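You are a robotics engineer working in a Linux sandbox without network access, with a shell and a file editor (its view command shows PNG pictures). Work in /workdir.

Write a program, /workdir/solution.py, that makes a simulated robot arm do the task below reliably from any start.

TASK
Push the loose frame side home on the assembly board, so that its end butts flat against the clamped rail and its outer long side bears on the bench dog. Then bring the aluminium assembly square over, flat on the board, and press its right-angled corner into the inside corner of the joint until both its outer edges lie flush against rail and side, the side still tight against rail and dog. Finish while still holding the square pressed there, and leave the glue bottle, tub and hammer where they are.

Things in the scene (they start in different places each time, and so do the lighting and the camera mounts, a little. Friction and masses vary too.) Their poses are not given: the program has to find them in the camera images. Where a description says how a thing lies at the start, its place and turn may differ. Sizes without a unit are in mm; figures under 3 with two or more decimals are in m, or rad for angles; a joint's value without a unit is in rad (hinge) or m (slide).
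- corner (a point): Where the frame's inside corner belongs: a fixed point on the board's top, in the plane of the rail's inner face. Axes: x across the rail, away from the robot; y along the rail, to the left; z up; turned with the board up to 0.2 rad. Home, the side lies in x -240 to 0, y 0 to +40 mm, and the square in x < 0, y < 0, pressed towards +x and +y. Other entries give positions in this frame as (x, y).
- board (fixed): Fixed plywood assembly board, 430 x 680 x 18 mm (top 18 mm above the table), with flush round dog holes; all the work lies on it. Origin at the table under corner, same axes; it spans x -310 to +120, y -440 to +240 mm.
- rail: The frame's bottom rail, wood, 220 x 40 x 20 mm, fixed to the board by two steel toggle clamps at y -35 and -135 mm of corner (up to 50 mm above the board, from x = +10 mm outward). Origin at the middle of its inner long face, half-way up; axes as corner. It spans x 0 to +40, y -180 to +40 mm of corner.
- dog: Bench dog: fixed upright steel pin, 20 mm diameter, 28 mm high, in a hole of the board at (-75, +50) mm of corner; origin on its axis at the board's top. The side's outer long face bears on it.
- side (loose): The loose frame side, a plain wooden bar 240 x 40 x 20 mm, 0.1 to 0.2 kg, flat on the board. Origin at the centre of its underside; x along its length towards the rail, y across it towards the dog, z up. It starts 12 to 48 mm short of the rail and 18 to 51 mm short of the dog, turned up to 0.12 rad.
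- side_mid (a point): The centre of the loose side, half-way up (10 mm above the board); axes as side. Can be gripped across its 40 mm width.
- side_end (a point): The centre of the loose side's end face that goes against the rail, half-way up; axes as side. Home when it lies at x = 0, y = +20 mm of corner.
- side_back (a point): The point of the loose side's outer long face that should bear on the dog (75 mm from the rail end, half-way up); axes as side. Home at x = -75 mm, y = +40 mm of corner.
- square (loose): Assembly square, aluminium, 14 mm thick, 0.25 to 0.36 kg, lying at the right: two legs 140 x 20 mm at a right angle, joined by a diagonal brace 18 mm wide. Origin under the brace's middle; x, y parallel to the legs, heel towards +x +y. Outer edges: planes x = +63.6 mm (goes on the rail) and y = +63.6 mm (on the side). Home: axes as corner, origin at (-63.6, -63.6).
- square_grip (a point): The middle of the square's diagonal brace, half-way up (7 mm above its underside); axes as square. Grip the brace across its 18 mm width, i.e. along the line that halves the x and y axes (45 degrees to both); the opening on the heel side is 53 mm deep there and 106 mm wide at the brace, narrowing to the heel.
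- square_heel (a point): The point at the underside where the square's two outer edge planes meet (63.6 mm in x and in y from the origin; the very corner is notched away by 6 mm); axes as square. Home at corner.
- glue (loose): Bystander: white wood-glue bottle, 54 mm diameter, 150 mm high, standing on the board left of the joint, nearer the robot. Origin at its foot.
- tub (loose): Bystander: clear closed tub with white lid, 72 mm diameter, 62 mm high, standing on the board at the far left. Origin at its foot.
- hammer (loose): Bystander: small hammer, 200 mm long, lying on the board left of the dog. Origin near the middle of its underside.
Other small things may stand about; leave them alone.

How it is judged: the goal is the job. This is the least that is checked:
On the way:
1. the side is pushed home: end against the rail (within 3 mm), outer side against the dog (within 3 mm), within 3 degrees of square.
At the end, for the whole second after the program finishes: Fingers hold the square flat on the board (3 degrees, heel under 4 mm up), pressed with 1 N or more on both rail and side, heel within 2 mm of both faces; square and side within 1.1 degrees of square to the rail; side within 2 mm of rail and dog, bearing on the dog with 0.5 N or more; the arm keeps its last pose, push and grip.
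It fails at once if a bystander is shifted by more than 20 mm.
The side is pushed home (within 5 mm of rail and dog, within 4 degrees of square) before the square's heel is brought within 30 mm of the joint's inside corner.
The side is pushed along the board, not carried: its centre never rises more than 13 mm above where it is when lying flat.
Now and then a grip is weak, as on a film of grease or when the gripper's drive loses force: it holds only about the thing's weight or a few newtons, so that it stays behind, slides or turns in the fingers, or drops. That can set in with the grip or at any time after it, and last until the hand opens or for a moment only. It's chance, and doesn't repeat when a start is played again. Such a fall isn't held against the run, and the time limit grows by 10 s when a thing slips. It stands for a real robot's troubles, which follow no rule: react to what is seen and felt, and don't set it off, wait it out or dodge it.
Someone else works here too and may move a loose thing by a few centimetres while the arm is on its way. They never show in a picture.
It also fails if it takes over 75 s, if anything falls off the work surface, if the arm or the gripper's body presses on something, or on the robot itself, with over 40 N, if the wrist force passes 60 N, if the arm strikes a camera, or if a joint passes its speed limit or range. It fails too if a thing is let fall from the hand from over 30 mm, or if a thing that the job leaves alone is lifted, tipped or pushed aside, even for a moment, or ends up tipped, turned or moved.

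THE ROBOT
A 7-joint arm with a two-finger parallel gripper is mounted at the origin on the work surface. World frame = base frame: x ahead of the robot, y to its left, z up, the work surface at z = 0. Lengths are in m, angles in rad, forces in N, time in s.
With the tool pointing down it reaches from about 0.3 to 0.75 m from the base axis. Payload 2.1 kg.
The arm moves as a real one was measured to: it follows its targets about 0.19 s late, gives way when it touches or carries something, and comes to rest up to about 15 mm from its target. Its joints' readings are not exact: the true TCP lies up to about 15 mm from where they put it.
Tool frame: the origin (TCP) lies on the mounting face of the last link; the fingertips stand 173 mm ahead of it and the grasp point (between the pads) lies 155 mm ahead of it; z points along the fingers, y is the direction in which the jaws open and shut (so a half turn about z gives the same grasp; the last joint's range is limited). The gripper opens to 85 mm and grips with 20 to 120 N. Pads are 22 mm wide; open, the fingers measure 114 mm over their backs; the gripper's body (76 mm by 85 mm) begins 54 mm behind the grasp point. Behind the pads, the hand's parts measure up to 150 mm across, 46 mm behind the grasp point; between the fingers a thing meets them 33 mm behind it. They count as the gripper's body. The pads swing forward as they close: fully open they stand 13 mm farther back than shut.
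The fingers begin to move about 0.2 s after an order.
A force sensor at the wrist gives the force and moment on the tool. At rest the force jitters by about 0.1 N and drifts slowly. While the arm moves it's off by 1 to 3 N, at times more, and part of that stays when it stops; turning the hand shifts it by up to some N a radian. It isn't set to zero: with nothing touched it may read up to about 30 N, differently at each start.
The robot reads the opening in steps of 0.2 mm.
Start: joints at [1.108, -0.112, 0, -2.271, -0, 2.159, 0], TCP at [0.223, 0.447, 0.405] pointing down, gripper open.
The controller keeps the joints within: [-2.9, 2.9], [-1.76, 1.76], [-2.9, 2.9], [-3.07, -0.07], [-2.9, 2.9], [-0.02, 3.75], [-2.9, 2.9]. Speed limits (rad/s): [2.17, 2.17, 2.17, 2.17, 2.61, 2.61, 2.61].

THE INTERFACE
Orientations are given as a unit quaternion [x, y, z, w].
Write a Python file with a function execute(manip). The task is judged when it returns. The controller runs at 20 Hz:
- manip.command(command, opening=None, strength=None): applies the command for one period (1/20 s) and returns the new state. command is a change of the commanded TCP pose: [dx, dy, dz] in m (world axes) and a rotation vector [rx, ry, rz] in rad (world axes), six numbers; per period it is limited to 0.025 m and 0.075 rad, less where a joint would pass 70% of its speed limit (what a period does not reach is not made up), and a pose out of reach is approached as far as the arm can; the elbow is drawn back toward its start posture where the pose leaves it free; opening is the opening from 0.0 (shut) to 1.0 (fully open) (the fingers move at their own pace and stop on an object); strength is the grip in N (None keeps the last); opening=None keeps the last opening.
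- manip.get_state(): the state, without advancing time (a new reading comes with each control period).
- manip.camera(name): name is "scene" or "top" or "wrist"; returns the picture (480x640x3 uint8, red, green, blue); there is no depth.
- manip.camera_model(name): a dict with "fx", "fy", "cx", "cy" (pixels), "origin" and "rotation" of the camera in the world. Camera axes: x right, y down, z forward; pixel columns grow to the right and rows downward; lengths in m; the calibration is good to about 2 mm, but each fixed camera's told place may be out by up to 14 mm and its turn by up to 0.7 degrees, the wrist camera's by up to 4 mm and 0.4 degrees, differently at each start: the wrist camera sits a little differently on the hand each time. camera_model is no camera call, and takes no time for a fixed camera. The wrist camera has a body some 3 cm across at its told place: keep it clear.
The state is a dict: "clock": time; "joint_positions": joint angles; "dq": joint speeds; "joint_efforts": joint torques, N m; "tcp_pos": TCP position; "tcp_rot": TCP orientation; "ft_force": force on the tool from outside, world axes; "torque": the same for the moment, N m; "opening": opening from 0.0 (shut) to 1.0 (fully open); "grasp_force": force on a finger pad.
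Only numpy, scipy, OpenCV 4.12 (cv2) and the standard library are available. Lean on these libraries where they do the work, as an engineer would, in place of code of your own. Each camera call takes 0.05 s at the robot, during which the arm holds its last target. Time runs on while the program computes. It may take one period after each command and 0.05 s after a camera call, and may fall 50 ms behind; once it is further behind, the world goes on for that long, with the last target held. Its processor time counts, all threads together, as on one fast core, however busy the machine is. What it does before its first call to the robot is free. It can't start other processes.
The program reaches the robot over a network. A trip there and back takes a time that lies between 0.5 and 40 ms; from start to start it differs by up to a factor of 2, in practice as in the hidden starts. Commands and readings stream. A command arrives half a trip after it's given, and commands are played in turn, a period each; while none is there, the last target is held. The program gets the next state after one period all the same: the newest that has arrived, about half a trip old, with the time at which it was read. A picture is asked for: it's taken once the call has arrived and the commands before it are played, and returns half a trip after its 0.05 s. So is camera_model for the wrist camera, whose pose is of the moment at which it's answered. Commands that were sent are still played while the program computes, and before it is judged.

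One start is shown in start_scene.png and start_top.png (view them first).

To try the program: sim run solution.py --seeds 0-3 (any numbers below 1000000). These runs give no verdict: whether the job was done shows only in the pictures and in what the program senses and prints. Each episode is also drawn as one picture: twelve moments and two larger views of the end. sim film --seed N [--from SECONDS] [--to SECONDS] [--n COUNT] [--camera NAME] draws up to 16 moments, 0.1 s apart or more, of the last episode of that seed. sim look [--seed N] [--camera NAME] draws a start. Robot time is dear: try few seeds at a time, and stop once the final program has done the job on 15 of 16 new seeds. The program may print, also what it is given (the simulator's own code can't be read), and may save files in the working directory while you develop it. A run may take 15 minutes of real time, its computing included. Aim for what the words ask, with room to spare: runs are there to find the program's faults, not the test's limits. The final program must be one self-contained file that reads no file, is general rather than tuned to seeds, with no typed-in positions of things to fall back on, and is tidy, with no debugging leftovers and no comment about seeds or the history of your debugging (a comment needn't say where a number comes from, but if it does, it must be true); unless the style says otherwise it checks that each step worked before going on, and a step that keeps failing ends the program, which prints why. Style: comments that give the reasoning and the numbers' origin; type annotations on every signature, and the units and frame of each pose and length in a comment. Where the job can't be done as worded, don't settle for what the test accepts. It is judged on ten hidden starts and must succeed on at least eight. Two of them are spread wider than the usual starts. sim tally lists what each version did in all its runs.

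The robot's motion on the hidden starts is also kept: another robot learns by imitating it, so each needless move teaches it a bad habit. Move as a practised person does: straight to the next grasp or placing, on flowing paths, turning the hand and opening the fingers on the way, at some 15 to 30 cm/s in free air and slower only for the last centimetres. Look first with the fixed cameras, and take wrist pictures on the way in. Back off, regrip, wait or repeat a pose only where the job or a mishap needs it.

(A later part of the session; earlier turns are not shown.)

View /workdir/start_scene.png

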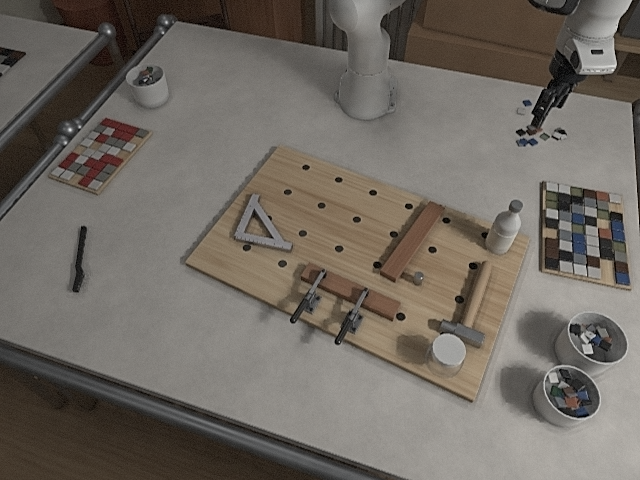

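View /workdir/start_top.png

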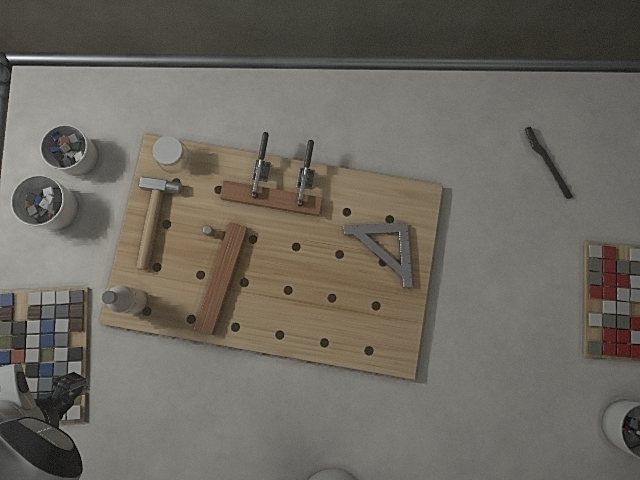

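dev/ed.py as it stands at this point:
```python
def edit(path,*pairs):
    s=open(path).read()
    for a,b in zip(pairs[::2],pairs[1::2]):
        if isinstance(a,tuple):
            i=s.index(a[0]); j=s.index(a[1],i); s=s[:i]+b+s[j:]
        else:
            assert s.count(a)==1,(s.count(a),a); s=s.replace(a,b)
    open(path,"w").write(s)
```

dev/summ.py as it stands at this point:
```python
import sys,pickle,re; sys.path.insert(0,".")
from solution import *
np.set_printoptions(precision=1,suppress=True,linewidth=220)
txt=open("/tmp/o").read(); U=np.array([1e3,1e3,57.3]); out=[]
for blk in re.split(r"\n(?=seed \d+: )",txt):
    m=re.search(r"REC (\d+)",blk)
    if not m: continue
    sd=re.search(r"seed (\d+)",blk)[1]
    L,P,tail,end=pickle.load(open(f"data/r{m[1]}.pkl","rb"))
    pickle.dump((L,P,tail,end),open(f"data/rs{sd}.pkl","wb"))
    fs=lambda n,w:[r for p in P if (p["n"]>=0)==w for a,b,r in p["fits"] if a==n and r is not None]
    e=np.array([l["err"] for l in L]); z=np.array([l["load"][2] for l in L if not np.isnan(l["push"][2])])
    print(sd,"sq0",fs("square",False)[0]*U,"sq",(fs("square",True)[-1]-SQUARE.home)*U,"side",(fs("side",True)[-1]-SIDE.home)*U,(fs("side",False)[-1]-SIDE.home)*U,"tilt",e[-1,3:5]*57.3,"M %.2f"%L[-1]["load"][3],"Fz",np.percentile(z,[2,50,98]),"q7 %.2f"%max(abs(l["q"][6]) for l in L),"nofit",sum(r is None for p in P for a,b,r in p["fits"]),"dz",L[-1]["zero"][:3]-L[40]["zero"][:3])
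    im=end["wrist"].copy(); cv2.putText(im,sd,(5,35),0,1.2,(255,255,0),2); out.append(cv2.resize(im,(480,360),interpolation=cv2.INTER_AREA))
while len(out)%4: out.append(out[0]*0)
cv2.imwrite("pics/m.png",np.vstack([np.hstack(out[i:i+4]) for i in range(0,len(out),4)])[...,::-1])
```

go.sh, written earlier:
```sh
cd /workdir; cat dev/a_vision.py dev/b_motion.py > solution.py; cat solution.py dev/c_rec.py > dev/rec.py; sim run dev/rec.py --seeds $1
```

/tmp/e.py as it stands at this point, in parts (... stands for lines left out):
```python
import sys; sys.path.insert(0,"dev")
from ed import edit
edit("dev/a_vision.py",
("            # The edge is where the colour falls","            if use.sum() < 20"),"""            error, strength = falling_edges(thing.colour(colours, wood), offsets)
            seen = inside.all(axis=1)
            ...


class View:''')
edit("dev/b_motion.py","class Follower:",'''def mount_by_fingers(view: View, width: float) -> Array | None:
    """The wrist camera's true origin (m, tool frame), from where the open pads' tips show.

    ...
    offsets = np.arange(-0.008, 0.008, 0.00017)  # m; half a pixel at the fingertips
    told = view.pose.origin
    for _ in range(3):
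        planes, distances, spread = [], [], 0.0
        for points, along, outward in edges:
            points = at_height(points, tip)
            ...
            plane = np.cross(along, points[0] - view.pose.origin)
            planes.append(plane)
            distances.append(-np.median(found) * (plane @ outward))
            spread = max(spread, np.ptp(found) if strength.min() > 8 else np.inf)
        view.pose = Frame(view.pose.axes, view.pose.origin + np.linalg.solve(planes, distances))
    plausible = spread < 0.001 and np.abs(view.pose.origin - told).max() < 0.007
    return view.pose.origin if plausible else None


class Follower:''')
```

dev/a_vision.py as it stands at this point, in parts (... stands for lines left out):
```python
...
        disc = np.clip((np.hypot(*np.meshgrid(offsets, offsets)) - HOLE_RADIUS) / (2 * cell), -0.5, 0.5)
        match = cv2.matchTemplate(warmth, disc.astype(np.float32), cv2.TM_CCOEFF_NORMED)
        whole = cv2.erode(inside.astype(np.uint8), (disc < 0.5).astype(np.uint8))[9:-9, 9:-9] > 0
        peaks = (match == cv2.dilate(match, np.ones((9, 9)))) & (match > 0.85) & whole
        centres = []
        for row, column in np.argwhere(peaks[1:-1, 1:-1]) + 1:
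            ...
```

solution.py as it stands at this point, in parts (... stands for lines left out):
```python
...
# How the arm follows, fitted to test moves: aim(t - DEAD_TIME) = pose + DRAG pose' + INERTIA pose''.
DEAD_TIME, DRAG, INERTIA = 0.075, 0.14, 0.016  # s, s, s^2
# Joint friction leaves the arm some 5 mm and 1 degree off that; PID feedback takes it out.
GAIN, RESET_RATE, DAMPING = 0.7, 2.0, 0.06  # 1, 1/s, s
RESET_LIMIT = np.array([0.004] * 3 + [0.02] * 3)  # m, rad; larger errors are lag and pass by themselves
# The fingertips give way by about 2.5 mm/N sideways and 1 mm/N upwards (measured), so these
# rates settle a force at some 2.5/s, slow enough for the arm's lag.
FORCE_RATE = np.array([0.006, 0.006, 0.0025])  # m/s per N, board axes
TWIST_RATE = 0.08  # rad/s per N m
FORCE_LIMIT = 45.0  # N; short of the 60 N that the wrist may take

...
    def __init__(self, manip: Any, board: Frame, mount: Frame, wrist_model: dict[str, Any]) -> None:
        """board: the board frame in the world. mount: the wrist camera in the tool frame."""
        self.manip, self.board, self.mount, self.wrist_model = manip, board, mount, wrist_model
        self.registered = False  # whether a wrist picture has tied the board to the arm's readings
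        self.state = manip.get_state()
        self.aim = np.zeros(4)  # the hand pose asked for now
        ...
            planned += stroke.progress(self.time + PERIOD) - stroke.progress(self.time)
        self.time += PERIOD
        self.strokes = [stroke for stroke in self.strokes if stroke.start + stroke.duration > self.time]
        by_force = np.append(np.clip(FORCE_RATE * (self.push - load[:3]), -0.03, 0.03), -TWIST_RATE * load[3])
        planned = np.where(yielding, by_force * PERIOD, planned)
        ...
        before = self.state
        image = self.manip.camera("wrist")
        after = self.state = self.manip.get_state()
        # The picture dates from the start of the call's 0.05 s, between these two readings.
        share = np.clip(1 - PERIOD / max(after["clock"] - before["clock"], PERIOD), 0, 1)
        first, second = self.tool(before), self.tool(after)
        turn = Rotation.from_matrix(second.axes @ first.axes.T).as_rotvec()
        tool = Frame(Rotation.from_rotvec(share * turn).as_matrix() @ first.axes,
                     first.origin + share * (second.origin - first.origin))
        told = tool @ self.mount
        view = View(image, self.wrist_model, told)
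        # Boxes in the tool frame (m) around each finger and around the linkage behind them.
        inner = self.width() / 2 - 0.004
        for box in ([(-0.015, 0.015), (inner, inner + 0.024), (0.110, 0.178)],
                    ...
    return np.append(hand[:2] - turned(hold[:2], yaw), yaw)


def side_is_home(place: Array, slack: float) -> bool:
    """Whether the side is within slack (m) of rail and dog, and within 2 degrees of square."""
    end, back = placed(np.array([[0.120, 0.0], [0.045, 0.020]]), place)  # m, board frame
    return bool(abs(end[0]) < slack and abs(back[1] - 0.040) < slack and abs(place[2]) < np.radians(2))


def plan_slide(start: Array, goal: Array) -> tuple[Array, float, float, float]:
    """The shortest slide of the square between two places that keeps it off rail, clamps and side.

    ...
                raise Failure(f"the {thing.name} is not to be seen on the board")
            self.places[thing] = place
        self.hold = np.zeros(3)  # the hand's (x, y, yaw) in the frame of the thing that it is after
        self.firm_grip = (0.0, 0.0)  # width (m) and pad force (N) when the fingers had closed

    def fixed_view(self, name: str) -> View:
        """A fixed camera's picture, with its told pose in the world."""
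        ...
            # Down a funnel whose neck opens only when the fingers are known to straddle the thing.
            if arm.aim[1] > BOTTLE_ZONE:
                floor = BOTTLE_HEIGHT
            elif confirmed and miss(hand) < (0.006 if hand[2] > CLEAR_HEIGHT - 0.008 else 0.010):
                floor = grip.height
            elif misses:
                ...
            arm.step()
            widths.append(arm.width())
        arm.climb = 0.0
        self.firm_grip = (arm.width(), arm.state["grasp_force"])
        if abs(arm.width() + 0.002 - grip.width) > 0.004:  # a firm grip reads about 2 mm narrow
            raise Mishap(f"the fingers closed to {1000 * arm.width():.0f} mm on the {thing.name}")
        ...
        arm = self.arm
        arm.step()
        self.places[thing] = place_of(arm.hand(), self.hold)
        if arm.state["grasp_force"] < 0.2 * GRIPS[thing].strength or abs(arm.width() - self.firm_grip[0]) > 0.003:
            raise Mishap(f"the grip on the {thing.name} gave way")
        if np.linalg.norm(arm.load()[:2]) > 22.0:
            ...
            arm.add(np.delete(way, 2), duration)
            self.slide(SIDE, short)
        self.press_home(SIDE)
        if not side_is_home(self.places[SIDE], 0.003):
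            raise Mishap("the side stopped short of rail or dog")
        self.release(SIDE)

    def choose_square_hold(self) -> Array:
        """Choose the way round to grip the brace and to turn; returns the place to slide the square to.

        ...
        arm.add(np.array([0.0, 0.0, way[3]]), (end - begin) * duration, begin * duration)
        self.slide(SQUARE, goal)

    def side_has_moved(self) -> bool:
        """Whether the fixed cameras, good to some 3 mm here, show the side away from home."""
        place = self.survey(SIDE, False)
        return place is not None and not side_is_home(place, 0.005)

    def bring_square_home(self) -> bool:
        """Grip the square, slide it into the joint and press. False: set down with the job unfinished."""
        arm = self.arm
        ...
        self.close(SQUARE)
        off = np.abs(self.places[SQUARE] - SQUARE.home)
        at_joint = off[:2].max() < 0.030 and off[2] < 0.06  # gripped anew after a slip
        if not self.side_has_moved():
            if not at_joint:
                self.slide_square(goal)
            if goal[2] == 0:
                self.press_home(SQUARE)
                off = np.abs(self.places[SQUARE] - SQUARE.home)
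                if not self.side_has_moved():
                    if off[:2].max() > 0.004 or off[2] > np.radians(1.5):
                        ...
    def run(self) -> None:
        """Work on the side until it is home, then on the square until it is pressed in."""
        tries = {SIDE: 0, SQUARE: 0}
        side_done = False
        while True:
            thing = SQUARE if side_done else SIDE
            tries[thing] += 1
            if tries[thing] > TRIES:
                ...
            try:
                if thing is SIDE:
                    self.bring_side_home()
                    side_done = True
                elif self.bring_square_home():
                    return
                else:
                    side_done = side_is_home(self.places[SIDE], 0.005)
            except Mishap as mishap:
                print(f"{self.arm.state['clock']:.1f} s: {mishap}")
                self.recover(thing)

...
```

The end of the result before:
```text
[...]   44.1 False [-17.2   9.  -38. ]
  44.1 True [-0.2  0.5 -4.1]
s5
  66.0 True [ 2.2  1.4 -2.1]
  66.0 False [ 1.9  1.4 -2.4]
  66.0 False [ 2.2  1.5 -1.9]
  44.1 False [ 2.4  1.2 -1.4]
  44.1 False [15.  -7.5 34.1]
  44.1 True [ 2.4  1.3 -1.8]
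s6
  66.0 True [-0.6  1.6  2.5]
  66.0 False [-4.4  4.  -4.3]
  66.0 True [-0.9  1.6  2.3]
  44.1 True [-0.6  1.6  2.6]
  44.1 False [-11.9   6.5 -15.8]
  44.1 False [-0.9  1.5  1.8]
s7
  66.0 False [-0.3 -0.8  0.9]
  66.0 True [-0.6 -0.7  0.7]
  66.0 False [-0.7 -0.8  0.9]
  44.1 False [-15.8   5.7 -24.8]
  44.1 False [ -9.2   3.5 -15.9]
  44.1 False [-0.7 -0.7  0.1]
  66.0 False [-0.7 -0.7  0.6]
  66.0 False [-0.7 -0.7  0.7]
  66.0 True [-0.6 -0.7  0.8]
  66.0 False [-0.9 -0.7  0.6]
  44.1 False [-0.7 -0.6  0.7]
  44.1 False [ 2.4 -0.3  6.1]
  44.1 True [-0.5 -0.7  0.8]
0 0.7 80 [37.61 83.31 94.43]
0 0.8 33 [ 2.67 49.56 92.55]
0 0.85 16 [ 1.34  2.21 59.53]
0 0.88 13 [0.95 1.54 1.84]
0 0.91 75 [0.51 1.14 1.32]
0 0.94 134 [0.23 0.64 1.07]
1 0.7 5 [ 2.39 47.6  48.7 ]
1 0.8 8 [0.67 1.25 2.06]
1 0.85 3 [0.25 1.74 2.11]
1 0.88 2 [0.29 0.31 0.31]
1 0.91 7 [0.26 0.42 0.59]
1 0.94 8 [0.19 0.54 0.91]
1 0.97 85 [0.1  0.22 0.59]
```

```bash
cd /workdir; cat > /tmp/e.py <<'E'
import sys; sys.path.insert(0,"dev")
from ed import edit
edit("dev/a_vision.py","match > 0.85","match > 0.89")
edit("dev/b_motion.py",
"planes, distances, spread = [], [], 0.0","planes, distances, clean = [], [], True",
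"            spread = max(spread, np.ptp(found) if strength.min() > 8 else np.inf)\n","            clean &= ((strength > 8) & (np.abs(found - np.median(found)) < 0.0007)).sum() >= 6\n",
"""    plausible = spread < 0.001 and np.abs(view.pose.origin - told).max() < 0.007
    return view.pose.origin if plausible else None
""","""    # The task allows the mount 4 mm of error; much more than that is a false edge.
    return view.pose.origin if clean and np.abs(view.pose.origin - told).max() < 0.006 else None
""",
"        self.registered = False ","        self.told_mount, self.mount_origins = mount, []  # the latter as the fingers have shown them\n        self.registered = False ",
"""        told = tool @ self.mount
        view = View(image, self.wrist_model, told)
""","""        view = View(image, self.wrist_model, self.told_mount)
        # The mount's error would go straight into the fingertips' height, so it is measured.
        if self.width() > 0.06 and (origin := mount_by_fingers(view, self.width())) is not None:
            self.mount_origins.append(origin)
            self.mount = Frame(self.mount.axes, np.median(self.mount_origins, axis=0))
        told = view.pose = tool @ self.mount
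""",
"""        # The picture dates from the start of the call's 0.05 s, between these two readings.
        share = np.clip(1 - PERIOD / max(after["clock"] - before["clock"], PERIOD), 0, 1)
""","""        # The picture is about 0.06 s older than the reading that follows it.
        share = 1 - 0.06 / max(after["clock"] - before["clock"], PERIOD)
""",
"GAIN, RESET_RATE, DAMPING = 0.7, 2.0, 0.06  # 1, 1/s, s\n","""# Along y and in rotation the arm is lighter, and a gain as high as along x makes it swing.
GAIN = np.array([0.6, 0.25, 0.5, 0.3, 0.3, 0.5])  # position, then rotation; board axes
RESET_RATE, DAMPING = 2.0, 0.08 * GAIN  # 1/s, s
""",
("# The fingertips give way","TWIST_RATE"),"""# The fingertips give way by roughly 1.5, 2.5 and 1 mm/N along x, y and z, so these rates settle
# a force at some 2.5/s, slow enough for the arm's lag.
FORCE_RATE = np.array([0.0035, 0.006, 0.0022])  # m/s per N, board axes
""",
"(0.006 if hand[2] > CLEAR_HEIGHT - 0.008 else 0.010)","(0.008 if hand[2] > CLEAR_HEIGHT - 0.008 else 0.011)",
("def side_is_home","def plan_slide"),'''def side_is_home(place: Array) -> bool:
    """Whether the side is within 2.5 mm of rail and dog, and within 2 degrees of square."""
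    end, back = placed(np.array([[0.120, 0.0], [0.045, 0.020]]), place)  # m, board frame
    return bool(max(abs(end[0]), abs(back[1] - 0.040)) < 0.0025 and abs(place[2]) < np.radians(2))


''',
"side_is_home(self.places[SIDE], 0.003)","side_is_home(self.places[SIDE])",
("    def side_has_moved","    def bring_square_home"),'''    def side_stays_home(self) -> bool:
        """Check on the side with the fixed cameras. If they cannot see it, it stays as it was left."""
        place = self.survey(SIDE, False)
        # Their errors reach 3 mm lengthwise, and 4 mm and 2.5 degrees with shadows along its walls.
        if place is not None and (np.abs(place - SIDE.home) > [0.005, 0.007, np.radians(4)]).any():
            print("The side has been moved from home.")
            self.side_done = False
        return self.side_done

''',
"        if not self.side_has_moved():\n            if not at","        if self.side_stays_home():\n            if not at",
"                if not self.side_has_moved():","                if self.side_stays_home():",
"        side_done = False\n        while True","        while True",
"SQUARE if side_done else","SQUARE if self.side_done else",
"                    side_done = True\n","",
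"""                else:
                    side_done = side_is_home(self.places[SIDE], 0.005)
""","",
"        self.release(SIDE)\n","        self.release(SIDE)\n        self.side_done = True\n",
"        self.firm_grip = (0.0, 0.0)  # width (m) and pad force (N) when the fingers had closed\n","        self.held_width = 0.0  # m, the opening when the fingers had closed\n        self.side_done = False\n",
'self.firm_grip = (arm.width(), arm.state["grasp_force"])','self.held_width = arm.width()',"self.firm_grip[0]","self.held_width",
)
E
python3 /tmp/e.py; bash dev/go.sh 8-13 | tee /tmp/o | grep -v drawn; python3 dev/summ.py; python3 dev/show.py s10 2 13 2 | cut -c1-130| grep -v pic;  python3 dev/summ.py >/dev/null
```

View /workdir/pics/m.png

```text
seed 8: ran (19.77 s, 0.06 s of it while the program computed)
  peaks (forces smoothed over 0.04 s; joint_speed as a share of its limit): {'wrist_N': 13.81, 'joint_speed': 0.38}
  printed:
    11.9 s: the grip on the square gave way
    Done: the square is held with 7.0 N towards the rail, 7.5 N towards the side, 5.0 N down.
    reach(si)@0.3 close(si)@4.2 slide(si)@4.9 press_home(si)@5.9 release(si)@7.2 reach(sq)@7.6 close(sq)@11.2 slide(sq)@11.8 recover(sq)@11.9 release(sq)@11.9 reach(sq)@12.4 close(sq)@12.4 slide(sq)@13.0 press_home(sq)@15.1
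    REC 32662 F after 1s [ 0.3 -1.1  0.2] gf 82.04963564872742
seed 9: ran (18.78 s, 0.06 s of it while the program computed)
  peaks (forces smoothed over 0.04 s; joint_speed as a share of its limit): {'wrist_N': 15.86, 'joint_speed': 0.29}
  printed:
    Done: the square is held with 7.7 N towards the rail, 7.6 N towards the side, 5.9 N down.
    reach(si)@0.2 close(si)@4.4 slide(si)@5.1 press_home(si)@5.7 release(si)@6.9 reach(sq)@7.3 close(sq)@10.9 slide(sq)@11.6 press_home(sq)@13.7
    REC 88043 F after 1s [-0.5 -1.   1.5] gf 70.21839022636414
seed 10: ran (21.44 s, 0.07 s of it while the program computed)
  peaks (forces smoothed over 0.04 s; joint_speed as a share of its limit): {'wrist_N': 16.01, 'joint_speed': 0.37}
  printed:
    Done: the square is held with 8.7 N towards the rail, 8.2 N towards the side, 5.3 N down.
    reach(si)@0.3 close(si)@4.8 slide(si)@5.4 press_home(si)@6.9 release(si)@8.3 reach(sq)@8.6 close(sq)@12.5 slide(sq)@13.1 press_home(sq)@15.9
    REC 38470 F after 1s [-0.4  0.1  0.2] gf 81.62225687876344
seed 11: ran (19.32 s, 0.07 s of it while the program computed)
  peaks (forces smoothed over 0.04 s; joint_speed as a share of its limit): {'wrist_N': 19.17, 'joint_speed': 0.67}
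  printed:
    Done: the square is held with 7.9 N towards the rail, 7.6 N towards the side, 8.8 N down.
    reach(si)@0.3 close(si)@4.0 slide(si)@4.6 press_home(si)@5.6 release(si)@7.0 reach(sq)@7.4 close(sq)@11.1 slide(sq)@11.8 press_home(sq)@14.8
    REC 25515 F after 1s [ 0.7  0.2 -0.7] gf 20.031078132324183
seed 12: ran (19.24 s, 0.06 s of it while the program computed)
  peaks (forces smoothed over 0.04 s; joint_speed as a share of its limit): {'wrist_N': 16.62, 'joint_speed': 0.55}
  printed:
    Done: the square is held with 9.2 N towards the rail, 8.2 N towards the side, 9.5 N down.
    reach(si)@0.2 close(si)@4.3 slide(si)@4.9 press_home(si)@5.8 release(si)@7.2 reach(sq)@7.6 close(sq)@11.4 slide(sq)@12.1 press_home(sq)@14.5
    REC 96007 F after 1s [-0.2  0.1 -0.3] gf 82.37704396247864
seed 13: ran (20.44 s, 0.06 s of it while the program computed)
  peaks (forces smoothed over 0.04 s; joint_speed as a share of its limit): {'wrist_N': 16.84, 'joint_speed': 0.43}
  printed:
    Done: the square is held with 9.0 N towards the rail, 8.6 N towards the side, 6.0 N down.
    reach(si)@0.2 close(si)@3.8 slide(si)@4.4 press_home(si)@5.0 release(si)@6.2 reach(sq)@6.6 close(sq)@10.2 slide(sq)@10.9 press_home(sq)@15.1
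    REC 32524 F after 1s [ 0.  -0.  -0.3] gf 81.84724546037614
6 run
8 sq0 [-113.3 -298.3   44.3] sq [ 0.2  0.5 -0. ] side [-0.4  0.4 -0.4] [ 0.7 -0.6  0.7] tilt [ 0.5 -0.5] M -0.10 Fz [-6.2 -3.5 -0. ] q7 0.82 nofit 0 dz [ 1.5  1.1 -0.3]
9 sq0 [ -91.8 -313.6   33.1] sq [ 0.6  0.9 -0.2] side [ 0.6 -0.3 -0.5] [ 2.2 -0.6  0.3] tilt [ 0.6 -0.7] M -0.13 Fz [-5.8 -3.8  0.5] q7 0.81 nofit 0 dz [1.8 0.4 0.5]
10 sq0 [ -35.1 -335.3 -126.8] sq [-0.   1.3  0.8] side [-0.1  0.4 -0.5] [ 1.5 -0.   0.6] tilt [ 0.2 -1.1] M -0.10 Fz [-8.8 -4.3  0.2] q7 2.22 nofit 0 dz [1.9 1.4 0.1]
11 sq0 [ -85.4 -312.7  134.3] sq [ 0.5  0.6 -0.2] side [-0.3  0.2 -0.3] [ 0.9 -0.3  1. ] tilt [ 0.8 -1.2] M -0.07 Fz [-9.3 -3.6  0.7] q7 1.66 nofit 0 dz [ 1.9 -0.3  0.1]
12 sq0 [ -24.3 -325.1   58.3] sq [1.7 1.7 0.1] side [-0.6  0.3 -0.2] [-0.4 -0.9  0.4] tilt [ 0.6 -0.8] M -0.09 Fz [-7.6 -4.1  0.4] q7 0.97 nofit 0 dz [2.4 1.3 0.4]
13 sq0 [-103.7 -293.7 -182.3] sq [-0.   1.3  0.4] side [-0.1 -1.1 -0. ] [1.7 2.7 0.2] tilt [ 0.6 -1.1] M -0.06 Fz [-9.4 -4.   0.7] q7 1.92 nofit 0 dz [ 0.8  1.1 -0.1]
2.01 [-364.3  137.   190.5   40.8] e [-2.1  1.5 -0.4] [-0.2  0.1 -0.2] F [-0.4  0.8  0.7] 0.03 w66.0 g0 q7 0.07 z [ -0.2 -11.4  -5
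2.11 [-350.   113.4  190.5   37.4] e [-1.6  1.8 -0.5] [-0.3  0.3 -0.2] F [-0.6  0.1  0.9] 0.04 w66.0 g0 q7 0.07 z [ -0.7 -11.3  -5
2.21 [-336.    90.1  190.6   34. ] e [-0.8  1.9 -0.5] [-0.3  0.4 -0.1] F [-0.6  1.1 -1. ] 0.04 w66.0 g0 q7 0.07 z [ -1.1 -11.   -5
2.31 [-322.6   67.   190.3   30.6] e [ 0.   1.9 -0.6] [-0.4  0.5  0.1] F [-0.1  0.7  0.9] 0.03 w66.0 g0 q7 0.07 z [ -1.4 -10.7  -6
2.41 [-311.2   44.   189.6   27.2] e [2.2 2.3 0.1] [-0.3  0.5  0.3] F [ 0.7 -0.3  0.1] 0.03 w66.0 g0 q7 0.07 z [ -1.3 -10.3  -5.9]
2.51 [-300.4   22.3  190.2   24. ] e [5.5 2.7 0.3] [-0.4  0.5  0.6] F [ 0.5 -0.4 -0.8] 0.04 w66.0 g0 q7 0.06 z [ -0.8 -10.5  -5.9]
2.61 [-288.2    2.3  192.2   21.1] e [ 7.7  2.3 -1.1] [-0.5  0.6  0.6] F [-0.7 -0.8  0.2] 0.03 w66.0 g0 q7 0.06 z [ -0.4 -10.3  -6
2.71 [-275.   -16.8  193.9   18.5] e [ 7.8  1.5 -3.2] [-0.7  0.7  0.5] F [ 0.2 -0.1 -0.7] 0.03 w66.0 g0 q7 0.05 z [ -0.6 -10.7  -5
2.81 [-262.2  -35.   192.5   16. ] e [ 6.9  1.2 -4.6] [-0.6  0.8  0.4] F [-0.1 -1.2 -0.5] 0.04 w66.0 g0 q7 0.04 z [ -0.5 -10.9  -5
2.99 [-244.9  -54.1  170.8   11.7] e [ 4.6  1.5 -4. ] [-0.6  0.5  0.1] F [-1.5 -0.2 -0.4] 0.05 w66.0 g0 q7 0.03 z [ -0.8 -11.   -6
3.09 [-239.6  -65.8  156.2   10.4] e [ 5.1  3.1 -1.2] [ 0.   0.3 -0.1] F [0.8 1.  1. ] 0.01 w66.0 g0 q7 0.02 z [ -1.3 -10.6  -5.8]
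3.19 [-234.   -73.1  144.     9.3] e [ 6.3  2.4 -0.1] [ 0.4 -0.1 -0.2] F [ 1.8 -1.1  0.2] 0.00 w66.0 g0 q7 0.01 z [ -0.8 -10.   -5
3.29 [-225.6  -82.5  131.8    8.2] e [ 5.3 -0.1 -2. ] [ 0.3 -0.  -0.1] F [ 1.3 -0.9  0.1] 0.02 w66.0 g0 q7 -0.01 z [ -0.1 -10.6  -
3.48 [-210.7 -104.7  102.6    6.5] e [ 2.3  0.1 -5.4] [-0.3  0.2  0.3] F [-2.2  1.3 -0.9] 0.03 w66.0 g0 q7 -0.08 z [  0.1 -10.9  -
3.58 [-208.6 -112.9   86.5    5.9] e [ 3.4  1.8 -3.3] [-0.1 -0.1  0.3] F [-0.2 -0.1  0.1] 0.01 w66.0 g0 q7 -0.10 z [ -0.7 -10.2  -
3.67 [-206.2 -115.8   74.     5.5] e [ 4.3  2.3 -1.2] [ 0.2 -0.5  0.3] F [-0.4  0.8 -1.2] -0.01 w66.0 g0 q7 -0.11 z [ -0.8 -10.4  
3.77 [-203.4 -116.    63.1    5. ] e [ 2.7  1.3 -0.8] [ 0.2 -0.4  0.3] F [-0.2  0.4 -0.9] 0.00 w66.0 g0 q7 -0.13 z [ -1.  -10.1  -
3.96 [-202.4 -115.3   45.1    4.8] e [-0.4  0.7 -0.7] [ 0.2 -0.3  0.1] F [ 0.2 -0.8  1. ] -0.01 w66.0 g0 q7 -0.15 z [ -1.2 -10.3  
4.06 [-203.3 -115.7   37.8    4.8] e [-0.4  1.5  0.3] [ 0.3 -0.5  0. ] F [0.3 0.2 1.3] 0.01 w66.0 g0 q7 -0.15 z [ -1.  -10.8  -6.4
4.16 [-203.1 -115.6   33.3    4.7] e [-0.3  2.2  1. ] [ 0.3 -0.6  0.1] F [ 0.2 -0.  -0.6] -0.00 w66.0 g0 q7 -0.16 z [ -1.  -10.9  
4.26 [-202.3 -115.2   29.8    4.6] e [-1.1  2.   0.7] [ 0.2 -0.4  0.2] F [ 0.5 -0.  -0.9] -0.00 w66.0 g0 q7 -0.16 z [ -0.7 -10.9  
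4.36 [-201.8 -114.9   26.1    4.7] e [-1.8  1.5  0.1] [ 0.1 -0.3  0.2] F [0.4 0.7 0. ] 0.00 w66.0 g0 q7 -0.17 z [ -0.7 -10.9  -6. 
4.46 [-201.8 -114.8   21.9    4.7] e [-2.   1.1 -0.3] [ 0.1 -0.2  0.1] F [-0.   1.4 -0.3] -0.01 w66.0 g0 q7 -0.17 z [ -0.7 -10.9  
4.56 [-201.9 -114.6   17.6    4.7] e [-1.8  0.9 -0.2] [ 0.1 -0.2  0.1] F [-0.   0.8 -0.4] 0.00 w66.0 g0 q7 -0.17 z [ -0.7 -10.9  -
4.66 [-202.1 -114.5   13.4    4.8] e [-1.6  0.7  0.2] [ 0.1 -0.2  0.1] F [ 0.4  0.7 -0.2] -0.00 w66.0 g0 q7 -0.18 z [ -0.7 -10.9  
4.76 [-202.4 -114.4    9.8    4.8] e [-1.4  0.5  0.4] [ 0.1 -0.2  0.1] F [ 0.2  0.2 -0. ] 0.00 w66.0 g0 q7 -0.18 z [ -0.7 -10.9  -
4.86 [-202.6 -114.3    7.1    4.8] e [-1.1  0.5  0.7] [ 0.1 -0.2  0.1] F [-0.3  0.2 -0.1] 0.00 w66.0 g0 q7 -0.18 z [ -0.7 -10.9  -
4.96 [-202.8 -114.2    5.6    4.8] e [-0.9  0.4  0.9] [ 0.  -0.2  0.1] F [-0.2  0.3  0.3] -0.00 w66.0 g0 q7 -0.18 z [ -0.7 -10.9  
5.06 [-202.7 -114.     5.3    4.7] e [-0.8  0.3  1. ] [-0.  -0.2  0.1] F [-0.2  0.4 -0.2] 0.01 w64.6 g0 q7 -0.18 z [ -0.7 -10.9  -
5.16 [-202.5 -113.7    5.2    4.7] e [-1.1  0.   1. ] [-0.1 -0.1  0.1] F [ 0.4  0.4 -0.3] -0.00 w50.5 g0 q7 -0.18 z [ -0.7 -10.9  
5.26 [-201.8 -113.5    5.9    4.7] e [-1.2 -0.2  1.4] [-0.2 -0.1  0.1] F [-1.2  0.6 -0.7] -0.04 w38.3 g63 q7 -0.18 z [ -0.7 -10.9 
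5.36 [-201.8 -113.4    5.9    4.7] e [-2.2 -0.4  0.5] [-0.3  0.1  0.2] F [-0.2  0.5  1.6] -0.01 w38.3 g63 q7 -0.18 z [ -0.7 -10.9 
5.54 [-201.9 -113.6    5.4    4.6] e [-1.6 -0.6  0. ] [-0.4 -0.   0.2] F [ 1.   0.7 -4.7] -0.06 w38.3 g64 q7 -0.18 z [ -0.7 -10.9 
5.64 [-201.9 -113.6    5.4    4.6] e [-1.7 -0.5  0. ] [-0.4  0.   0.2] F [ 1.4  0.9 -5.1] -0.02 w38.3 g64 q7 -0.18 z [ -0.7 -10.9 
5.74 [-201.8 -113.4    5.4    4.7] e [-1.5 -0.1  0. ] [-0.4  0.   0.2] F [ 0.8  1.6 -3.3] 0.06 w38.3 g63 q7 -0.18 z [ -0.7 -10.9  
5.84 [-201.5 -111.7    5.5    4.9] e [-1.   1.1  0. ] [-0.4  0.1 -0.1] F [ 0.2  2.4 -2.1] 0.01 w38.3 g63 q7 -0.18 z [ -0.7 -10.9  
5.94 [-201.  -107.     5.6    4.9] e [0.1 1.9 0. ] [-0.4  0.1 -0.4] F [-0.   1.  -0.6] 0.01 w38.3 g63 q7 -0.16 z [ -0.7 -10.9  -6.
6.04 [-200.1  -99.3    5.7    4.5] e [1.8 1.7 0. ] [-0.4  0.1 -0.4] F [ 0.4 -0.3 -0.4] -0.01 w38.3 g63 q7 -0.13 z [ -0.7 -10.9  -6
6.14 [-197.3  -89.7    5.8    4.1] e [3.2 1.3 0. ] [-0.4  0.2 -0.4] F [0.8 1.6 1.4] -0.01 w38.3 g63 q7 -0.10 z [ -0.7 -10.9  -6. ]
6.24 [-192.2  -79.     5.9    3.6] e [2.9 1.1 0. ] [-0.4  0.4 -0.4] F [ 0.5  1.7 -0.3] -0.03 w38.3 g63 q7 -0.06 z [ -0.7 -10.9  -6
6.34 [-186.   -67.3    6.     3.1] e [1.4 1.2 0. ] [-0.3  0.7 -0.4] F [-0.1  0.8 -1.2] -0.05 w38.3 g63 q7 -0.03 z [ -0.7 -10.9  -6
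6.44 [-180.4  -55.1    6.1    2.6] e [-0.2  1.3  0. ] [-0.3  1.  -0.4] F [ 1.1  2.4 -3.4] -0.07 w38.3 g63 q7 0.01 z [ -0.7 -10.9  
6.54 [-176.1  -42.8    6.2    2. ] e [-0.4  1.5  0. ] [-0.3  1.  -0.4] F [ 0.3  0.9 -2.8] -0.05 w38.3 g63 q7 0.05 z [ -0.7 -10.9  
6.64 [-172.   -30.8    6.4    1.4] e [0.2 1.5 0. ] [-0.3  0.8 -0.4] F [-0.6  0.2 -2.2] -0.05 w38.3 g63 q7 0.08 z [ -0.7 -10.9  -6.
6.74 [-167.6  -19.3    6.5    0.9] e [0.2 1.2 0. ] [-0.3  0.7 -0.3] F [ 0.5  1.2 -2.9] -0.02 w38.3 g63 q7 0.12 z [ -0.7 -10.9  -6.
6.92 [-160.9   -2.1    6.3    0. ] e [-0.8  0.6  0. ] [-0.2  0.6 -0.2] F [ 0.2  1.1 -4.7] 0.00 w38.3 g63 q7 0.17 z [ -0.7 -10.9  -
7.03 [-158.3    3.3    6.4   -0.2] e [-1.5  0.4  0. ] [-0.2  0.5 -0.1] F [ 0.4  0.5 -4.6] 0.00 w38.3 g64 q7 0.18 z [ -0.5 -10.3  -
7.12 [-156.8    6.2    6.5   -0.4] e [-1.8  1.   0. ] [-0.2  0.5 -0.1] F [ 0.2  1.  -4. ] 0.00 w38.3 g63 q7 0.19 z [-0.4 -9.9 -6. 
7.22 [-155.1    9.3    6.5   -0.6] e [-1.3  1.7  0. ] [-0.1  0.4  0. ] F [-0.3  1.2 -3.7] 0.01 w38.3 g63 q7 0.20 z [-0.2 -9.4 -6. 
7.33 [-152.8   13.1    6.5   -0.7] e [0. 0. 0.] [-0.1  0.3  0.1] F [ 0.1 -0.4 -4.4] 0.01 w38.3 g63 q7 0.21 z [-0.3 -9.  -6. ]
7.42 [-150.3   16.4    6.6   -0.7] e [0. 0. 0.] [-0.1  0.2  0.1] F [ 0.7 -0.2 -4.2] 0.02 w38.3 g63 q7 0.22 z [-0.3 -9.  -6. ]
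7.53 [-148.3   18.9    6.6   -0.7] e [0. 0. 0.] [-0.1  0.2  0.1] F [ 0.8 -0.  -4.8] 0.02 w38.3 g63 q7 0.22 z [-0.3 -9.  -6. ]
7.62 [-146.5   21.4    6.6   -0.7] e [0. 0. 0.] [-0.1  0.2  0.1] F [ 0.5 -0.  -4.5] 0.03 w38.3 g63 q7 0.23 z [-0.3 -9.  -6. ]
7.72 [-145.9   21.9    6.7   -0.9] e [0. 0. 0.] [0.  0.  0.2] F [ 1.9  2.4 -4.9] 0.16 w38.3 g64 q7 0.23 z [-0.3 -9.  -6. ]
7.83 [-145.6   22.1    6.7   -1. ] e [0. 0. 0.] [ 0.1 -0.2  0.4] F [ 3.2  3.4 -6.3] 0.14 w38.3 g64 q7 0.24 z [-0.3 -9.  -6. ]
7.92 [-145.5   22.1    6.8   -0.9] e [0. 0. 0.] [ 0.3 -0.3  0.4] F [ 3.7  4.3 -5.8] 0.19 w38.3 g64 q7 0.24 z [-0.3 -9.  -6. ]
8.03 [-145.5   22.1    6.8   -0.9] e [0. 0. 0.] [ 0.3 -0.4  0.4] F [ 3.9  4.5 -5.8] 0.21 w38.3 g64 q7 0.24 z [-0.3 -9.  -6. ]
8.12 [-145.5   22.1    6.8   -0.9] e [0. 0. 0.] [ 0.4 -0.4  0.4] F [ 4.2  4.5 -6. ] 0.23 w38.3 g64 q7 0.24 z [-0.3 -9.  -6. ]
8.31 [-146.9   20.9    6.7   -0.9] e [0. 0. 0.] [ 0.4 -0.4 -0. ] F [ 4.1  5.1 -6.2] 0.26 w38.3 g64 q7 0.24 z [-0.3 -9.  -6. ]
8.41 [-146.9   20.9    6.7   -0.9] e [ 0. -0. -0.] [ 0.4 -0.4 -0. ] F [ 4.5  4.4 -5.8] 0.26 w38.3 g64 q7 0.24 z [-0.3 -9.  -6. ]
8.51 [-146.9   20.7    6.7   -0.9] e [-0.   0.1  0. ] [ 0.4 -0.4  0. ] F [ 1.8  2.3 -0.8] 0.19 w39.5 g12 q7 0.24 z [-0.3 -9.  -6. 
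8.61 [-147.5   22.4    6.    -0.8] e [ 0.1 -0.3  0.4] [ 0.4 -0.5 -0. ] F [ 0.  -1.3 -1. ] 0.01 w53.8 g0 q7 0.24 z [-0.3 -9.  -6. ]
8.71 [-148.1   24.5    5.8   -0.6] e [ 1.  -2.7  0.9] [ 0.3 -0.6 -0.2] F [-0.3 -0.7  1. ] -0.01 w65.8 g0 q7 0.24 z [ -0.3 -10.3  -
8.81 [-148.1   24.8    5.8   -0.6] e [ 1.3 -4.   1.1] [ 0.3 -0.6 -0.4] F [-0.1 -0.2  1.4] -0.00 w66.0 g0 q7 0.24 z [ -0.3 -10.3  -
8.91 [-146.4   24.     7.1   -0.7] e [ 0.6 -3.6  2.9] [ 0.2 -0.5 -0.3] F [ 1.  -0.2  2.1] 0.00 w66.0 g0 q7 0.24 z [ -0.3 -10.3  -7
9.01 [-142.6   23.5   12.9   -0.9] e [-2.3 -2.8  6.5] [ 0.1 -0.2 -0.1] F [ 0.1 -0.9  1.4] 0.00 w66.0 g0 q7 0.24 z [ -0.3 -10.3  -7
9.11 [-140.7   22.9   24.9   -1. ] e [-5.5 -2.6  9.3] [-0.   0.3  0. ] F [-1.  -0.7  1.6] 0.01 w66.0 g0 q7 0.24 z [ -0.3 -10.3  -7
9.21 [-140.5   21.    42.1   -1.2] e [-5.8 -3.2  9.4] [-0.1  0.3  0.2] F [ 0.4 -0.7  1.5] 0.01 w66.0 g0 q7 0.24 z [ -0.6 -10.8  -6
9.31 [-139.6   16.    61.2   -1.2] e [-4.8 -4.1  6.9] [-0.2  0.2  0.5] F [ 0.3 -0.4  1.3] -0.01 w66.0 g0 q7 0.24 z [ -0.5 -10.6  -
9.41 [-137.5    6.6   77.6   -0.9] e [-3.9 -4.8  3.5] [-0.3  0.4  0.5] F [ 1.   0.2 -0.9] 0.00 w64.6 g0 q7 0.21 z [ -0.3 -10.7  -6
9.51 [-134.6   -7.8   88.6   -0.5] e [-2.9 -4.2  1.6] [-0.4  0.6  0.4] F [-0.1  0.  -0.6] 0.00 w50.5 g0 q7 0.18 z [ -0.2 -10.5  -6
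9.61 [-130.9  -26.1   93.9   -0.1] e [-1.6 -2.4  1.3] [-0.3  0.6  0.4] F [-0.1 -0.9 -0.3] -0.01 w44.1 g0 q7 0.14 z [  0.  -10.8  -
9.71 [-126.7  -46.8   96.3    0.4] e [-0.1 -0.5  1.7] [-0.2  0.6  0.4] F [0.2 0.8 0.7] 0.00 w44.1 g0 q7 0.09 z [ -0.3 -11.3  -6.6]
9.81 [-121.9  -69.    98.7    1. ] e [2.  0.8 0.1] [-0.   0.5  0.4] F [ 1.6  0.9 -0.6] 0.00 w44.1 g0 q7 0.04 z [ -0.3 -10.8  -6.3]
9.91 [-115.5  -92.3  100.8    1.7] e [ 3.5  1.3 -3.1] [0.2 0.5 0.3] F [-1.9  0.1  0.5] -0.01 w44.1 g0 q7 -0.01 z [  0.4 -10.6  -6.
10.01 [-107.8 -116.9  101.5    2.4] e [ 3.8  1.5 -5.6] [0.4 0.6 0.2] F [ 1.7 -0.8  1.1] -0.01 w44.1 g0 q7 -0.07 z [  0.1 -10.6  -6
10.11 [ -99.9 -142.5  100.3    3.2] e [ 3.6  1.8 -6.1] [0.7 0.5 0. ] F [ 0.4  0.9 -0.9] -0.02 w44.1 g0 q7 -0.12 z [  0.5 -10.4  -5
10.21 [ -92.3 -168.2   98.4    3.9] e [ 3.8  2.3 -4.6] [ 1.   0.4 -0. ] F [-0.5 -0.7  0.5] -0.01 w44.1 g0 q7 -0.18 z [  0.4 -10.3 
10.31 [ -84.5 -193.2   97.2    4.5] e [ 4.2  2.2 -2.9] [ 1.1  0.1 -0. ] F [-0.6  0.2  0.9] 0.00 w44.1 g0 q7 -0.24 z [  0.3 -10.   
10.41 [ -76.5 -217.3   97.1    5.1] e [ 4.2  1.7 -2.2] [ 1. -0. -0.] F [-2.6 -0.5  0.6] 0.00 w44.1 g0 q7 -0.29 z [ -0.6 -10.   -5.
10.51 [ -68.6 -240.3   97.6    5.7] e [ 3.7  1.2 -2.4] [ 0.9 -0.1 -0. ] F [ 0.3  1.2 -0.2] -0.01 w44.1 g0 q7 -0.34 z [-1.8 -9.6 -5
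10.69 [ -51.7 -273.2  100.9    6.7] e [ 3.   1.1 -2.5] [ 0.5 -0.   0. ] F [ 1.1  0.9 -0.2] -0.01 w44.1 g0 q7 -0.42 z [-1.2 -9.4 -5
10.79 [ -47.7 -285.6   99.1    7.1] e [ 2.6  1.9 -1.1] [ 0.5 -0.1  0.1] F [ 0.8 -1.5 -0.8] 0.00 w44.1 g0 q7 -0.44 z [-0.9 -9.1 -6.
10.89 [ -44.  -296.8   96.8    7.6] e [ 2.1  0.7 -0.1] [ 0.5 -0.2 -0. ] F [ 0.3 -1.6  0. ] -0.01 w44.1 g0 q7 -0.47 z [-0.5 -9.9 -6
11.07 [ -39.2 -319.3   84.7    8.1] e [ 0.9  0.2 -1.8] [ 0.5 -0.2 -0.2] F [ 0.5  1.3 -0.2] 0.00 w44.1 g0 q7 -0.52 z [ -0.6 -10.8  
11.18 [ -39.5 -328.4   74.     8.2] e [ 2.6  1.  -1.4] [ 0.3 -0.6 -0.1] F [-0.   0.4 -0.2] -0.01 w44.1 g0 q7 -0.53 z [ -0.8 -10.1 
11.28 [ -39.3 -332.7   64.1    8.4] e [ 4.3  0.7 -0.7] [ 0. -1.  0.] F [ 0.2  0.1 -0.1] 0.01 w44.1 g0 q7 -0.54 z [ -0.6 -10.1  -6.
11.38 [ -37.5 -334.6   54.6    8.6] e [ 4.3 -0.9 -0.8] [-0.2 -1.4 -0.1] F [-0.2 -0.1 -0.1] -0.01 w44.1 g0 q7 -0.55 z [ -0.4 -10.  
11.56 [ -33.6 -335.6   38.9    8.7] e [ 0.5 -1.9 -0.8] [-0.2 -1.1 -0.2] F [ 0.2 -0.5  0.6] -0.00 w44.1 g0 q7 -0.55 z [ -0.6 -10.3 
11.66 [ -33.6 -335.8   33.4    8.6] e [-0.1 -1.5  0.4] [-0.2 -1.1 -0.2] F [ 0.2 -0.3  0.5] 0.00 w44.1 g0 q7 -0.55 z [ -0.8 -10.5  
11.76 [ -33.1 -336.3   30.1    8.6] e [-0.3 -0.8  0.4] [-0.3 -1.  -0.2] F [ 0.2  0.1 -0.2] 0.00 w44.1 g0 q7 -0.55 z [ -0.6 -10.5  
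11.86 [ -32.1 -336.9   27.1    8.6] e [-1.3  0.1 -0.5] [-0.3 -0.8 -0.2] F [ 0.2  0.1 -0.9] 0.01 w44.1 g0 q7 -0.55 z [ -0.6 -10.5  
11.96 [ -31.3 -337.3   23.5    8.5] e [-2.4  0.8 -1.3] [-0.3 -0.5 -0.1] F [-0.6  0.2 -0.2] -0.00 w44.1 g0 q7 -0.55 z [ -0.6 -10.5 
12.06 [ -31.  -337.4   19.     8.5] e [-2.9  1.  -1.3] [-0.3 -0.4 -0. ] F [-0.1 -0.2  0. ] 0.00 w44.1 g0 q7 -0.55 z [ -0.6 -10.5  
12.16 [ -31.1 -337.2   14.3    8.5] e [-3.   0.8 -0.6] [-0.4 -0.2 -0. ] F [-1.   0.2 -0.5] -0.01 w44.1 g0 q7 -0.55 z [ -0.6 -10.5 
12.26 [ -31.5 -336.8   10.2    8.5] e [-2.7  0.4  0.3] [-0.4 -0.2  0. ] F [-0.6  0.1 -0.3] -0.01 w44.1 g0 q7 -0.55 z [ -0.6 -10.5 
12.36 [ -31.8 -336.3    7.1    8.5] e [-2.4 -0.1  0.6] [-0.4 -0.1  0. ] F [-0.6 -0.   0.1] -0.02 w44.1 g0 q7 -0.55 z [ -0.6 -10.5 
12.46 [ -31.9 -336.     5.1    8.5] e [-2.2 -0.4  0.4] [-0.5 -0.   0. ] F [ 0.3  0.3 -0.4] -0.01 w44.1 g0 q7 -0.55 z [ -0.6 -10.5 
12.56 [ -31.9 -335.8    4.     8.5] e [-2.1 -0.7 -0. ] [-0.5  0.   0. ] F [ 0.3  0.2 -0.2] -0.00 w44.1 g0 q7 -0.55 z [ -0.6 -10.5 
12.66 [ -32.  -335.7    3.6    8.4] e [-2.  -0.9 -0.2] [-0.5  0.1  0. ] F [-0.1  0.2 -0.1] -0.00 w44.1 g0 q7 -0.55 z [ -0.6 -10.5 
12.76 [ -32.  -335.6    3.3    8.4] e [-2.  -1.  -0.1] [-0.5  0.1  0. ] F [-0.1  0.  -0.5] 0.00 w35.6 g0 q7 -0.55 z [ -0.6 -10.5  
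12.86 [ -32.1 -335.6    3.1    8.5] e [-2.  -1.   0.4] [-0.6  0.2  0.1] F [-0.2  0.1 -0.4] 0.00 w20.9 g0 q7 -0.55 z [ -0.6 -10.5  
12.96 [ -31.9 -335.8    3.4    8.5] e [-2.1 -0.8  0.3] [-0.5  0.2 -0. ] F [ 0.  -0.6 -0.6] -0.01 w15.5 g81 q7 -0.55 z [ -0.6 -10.5
```

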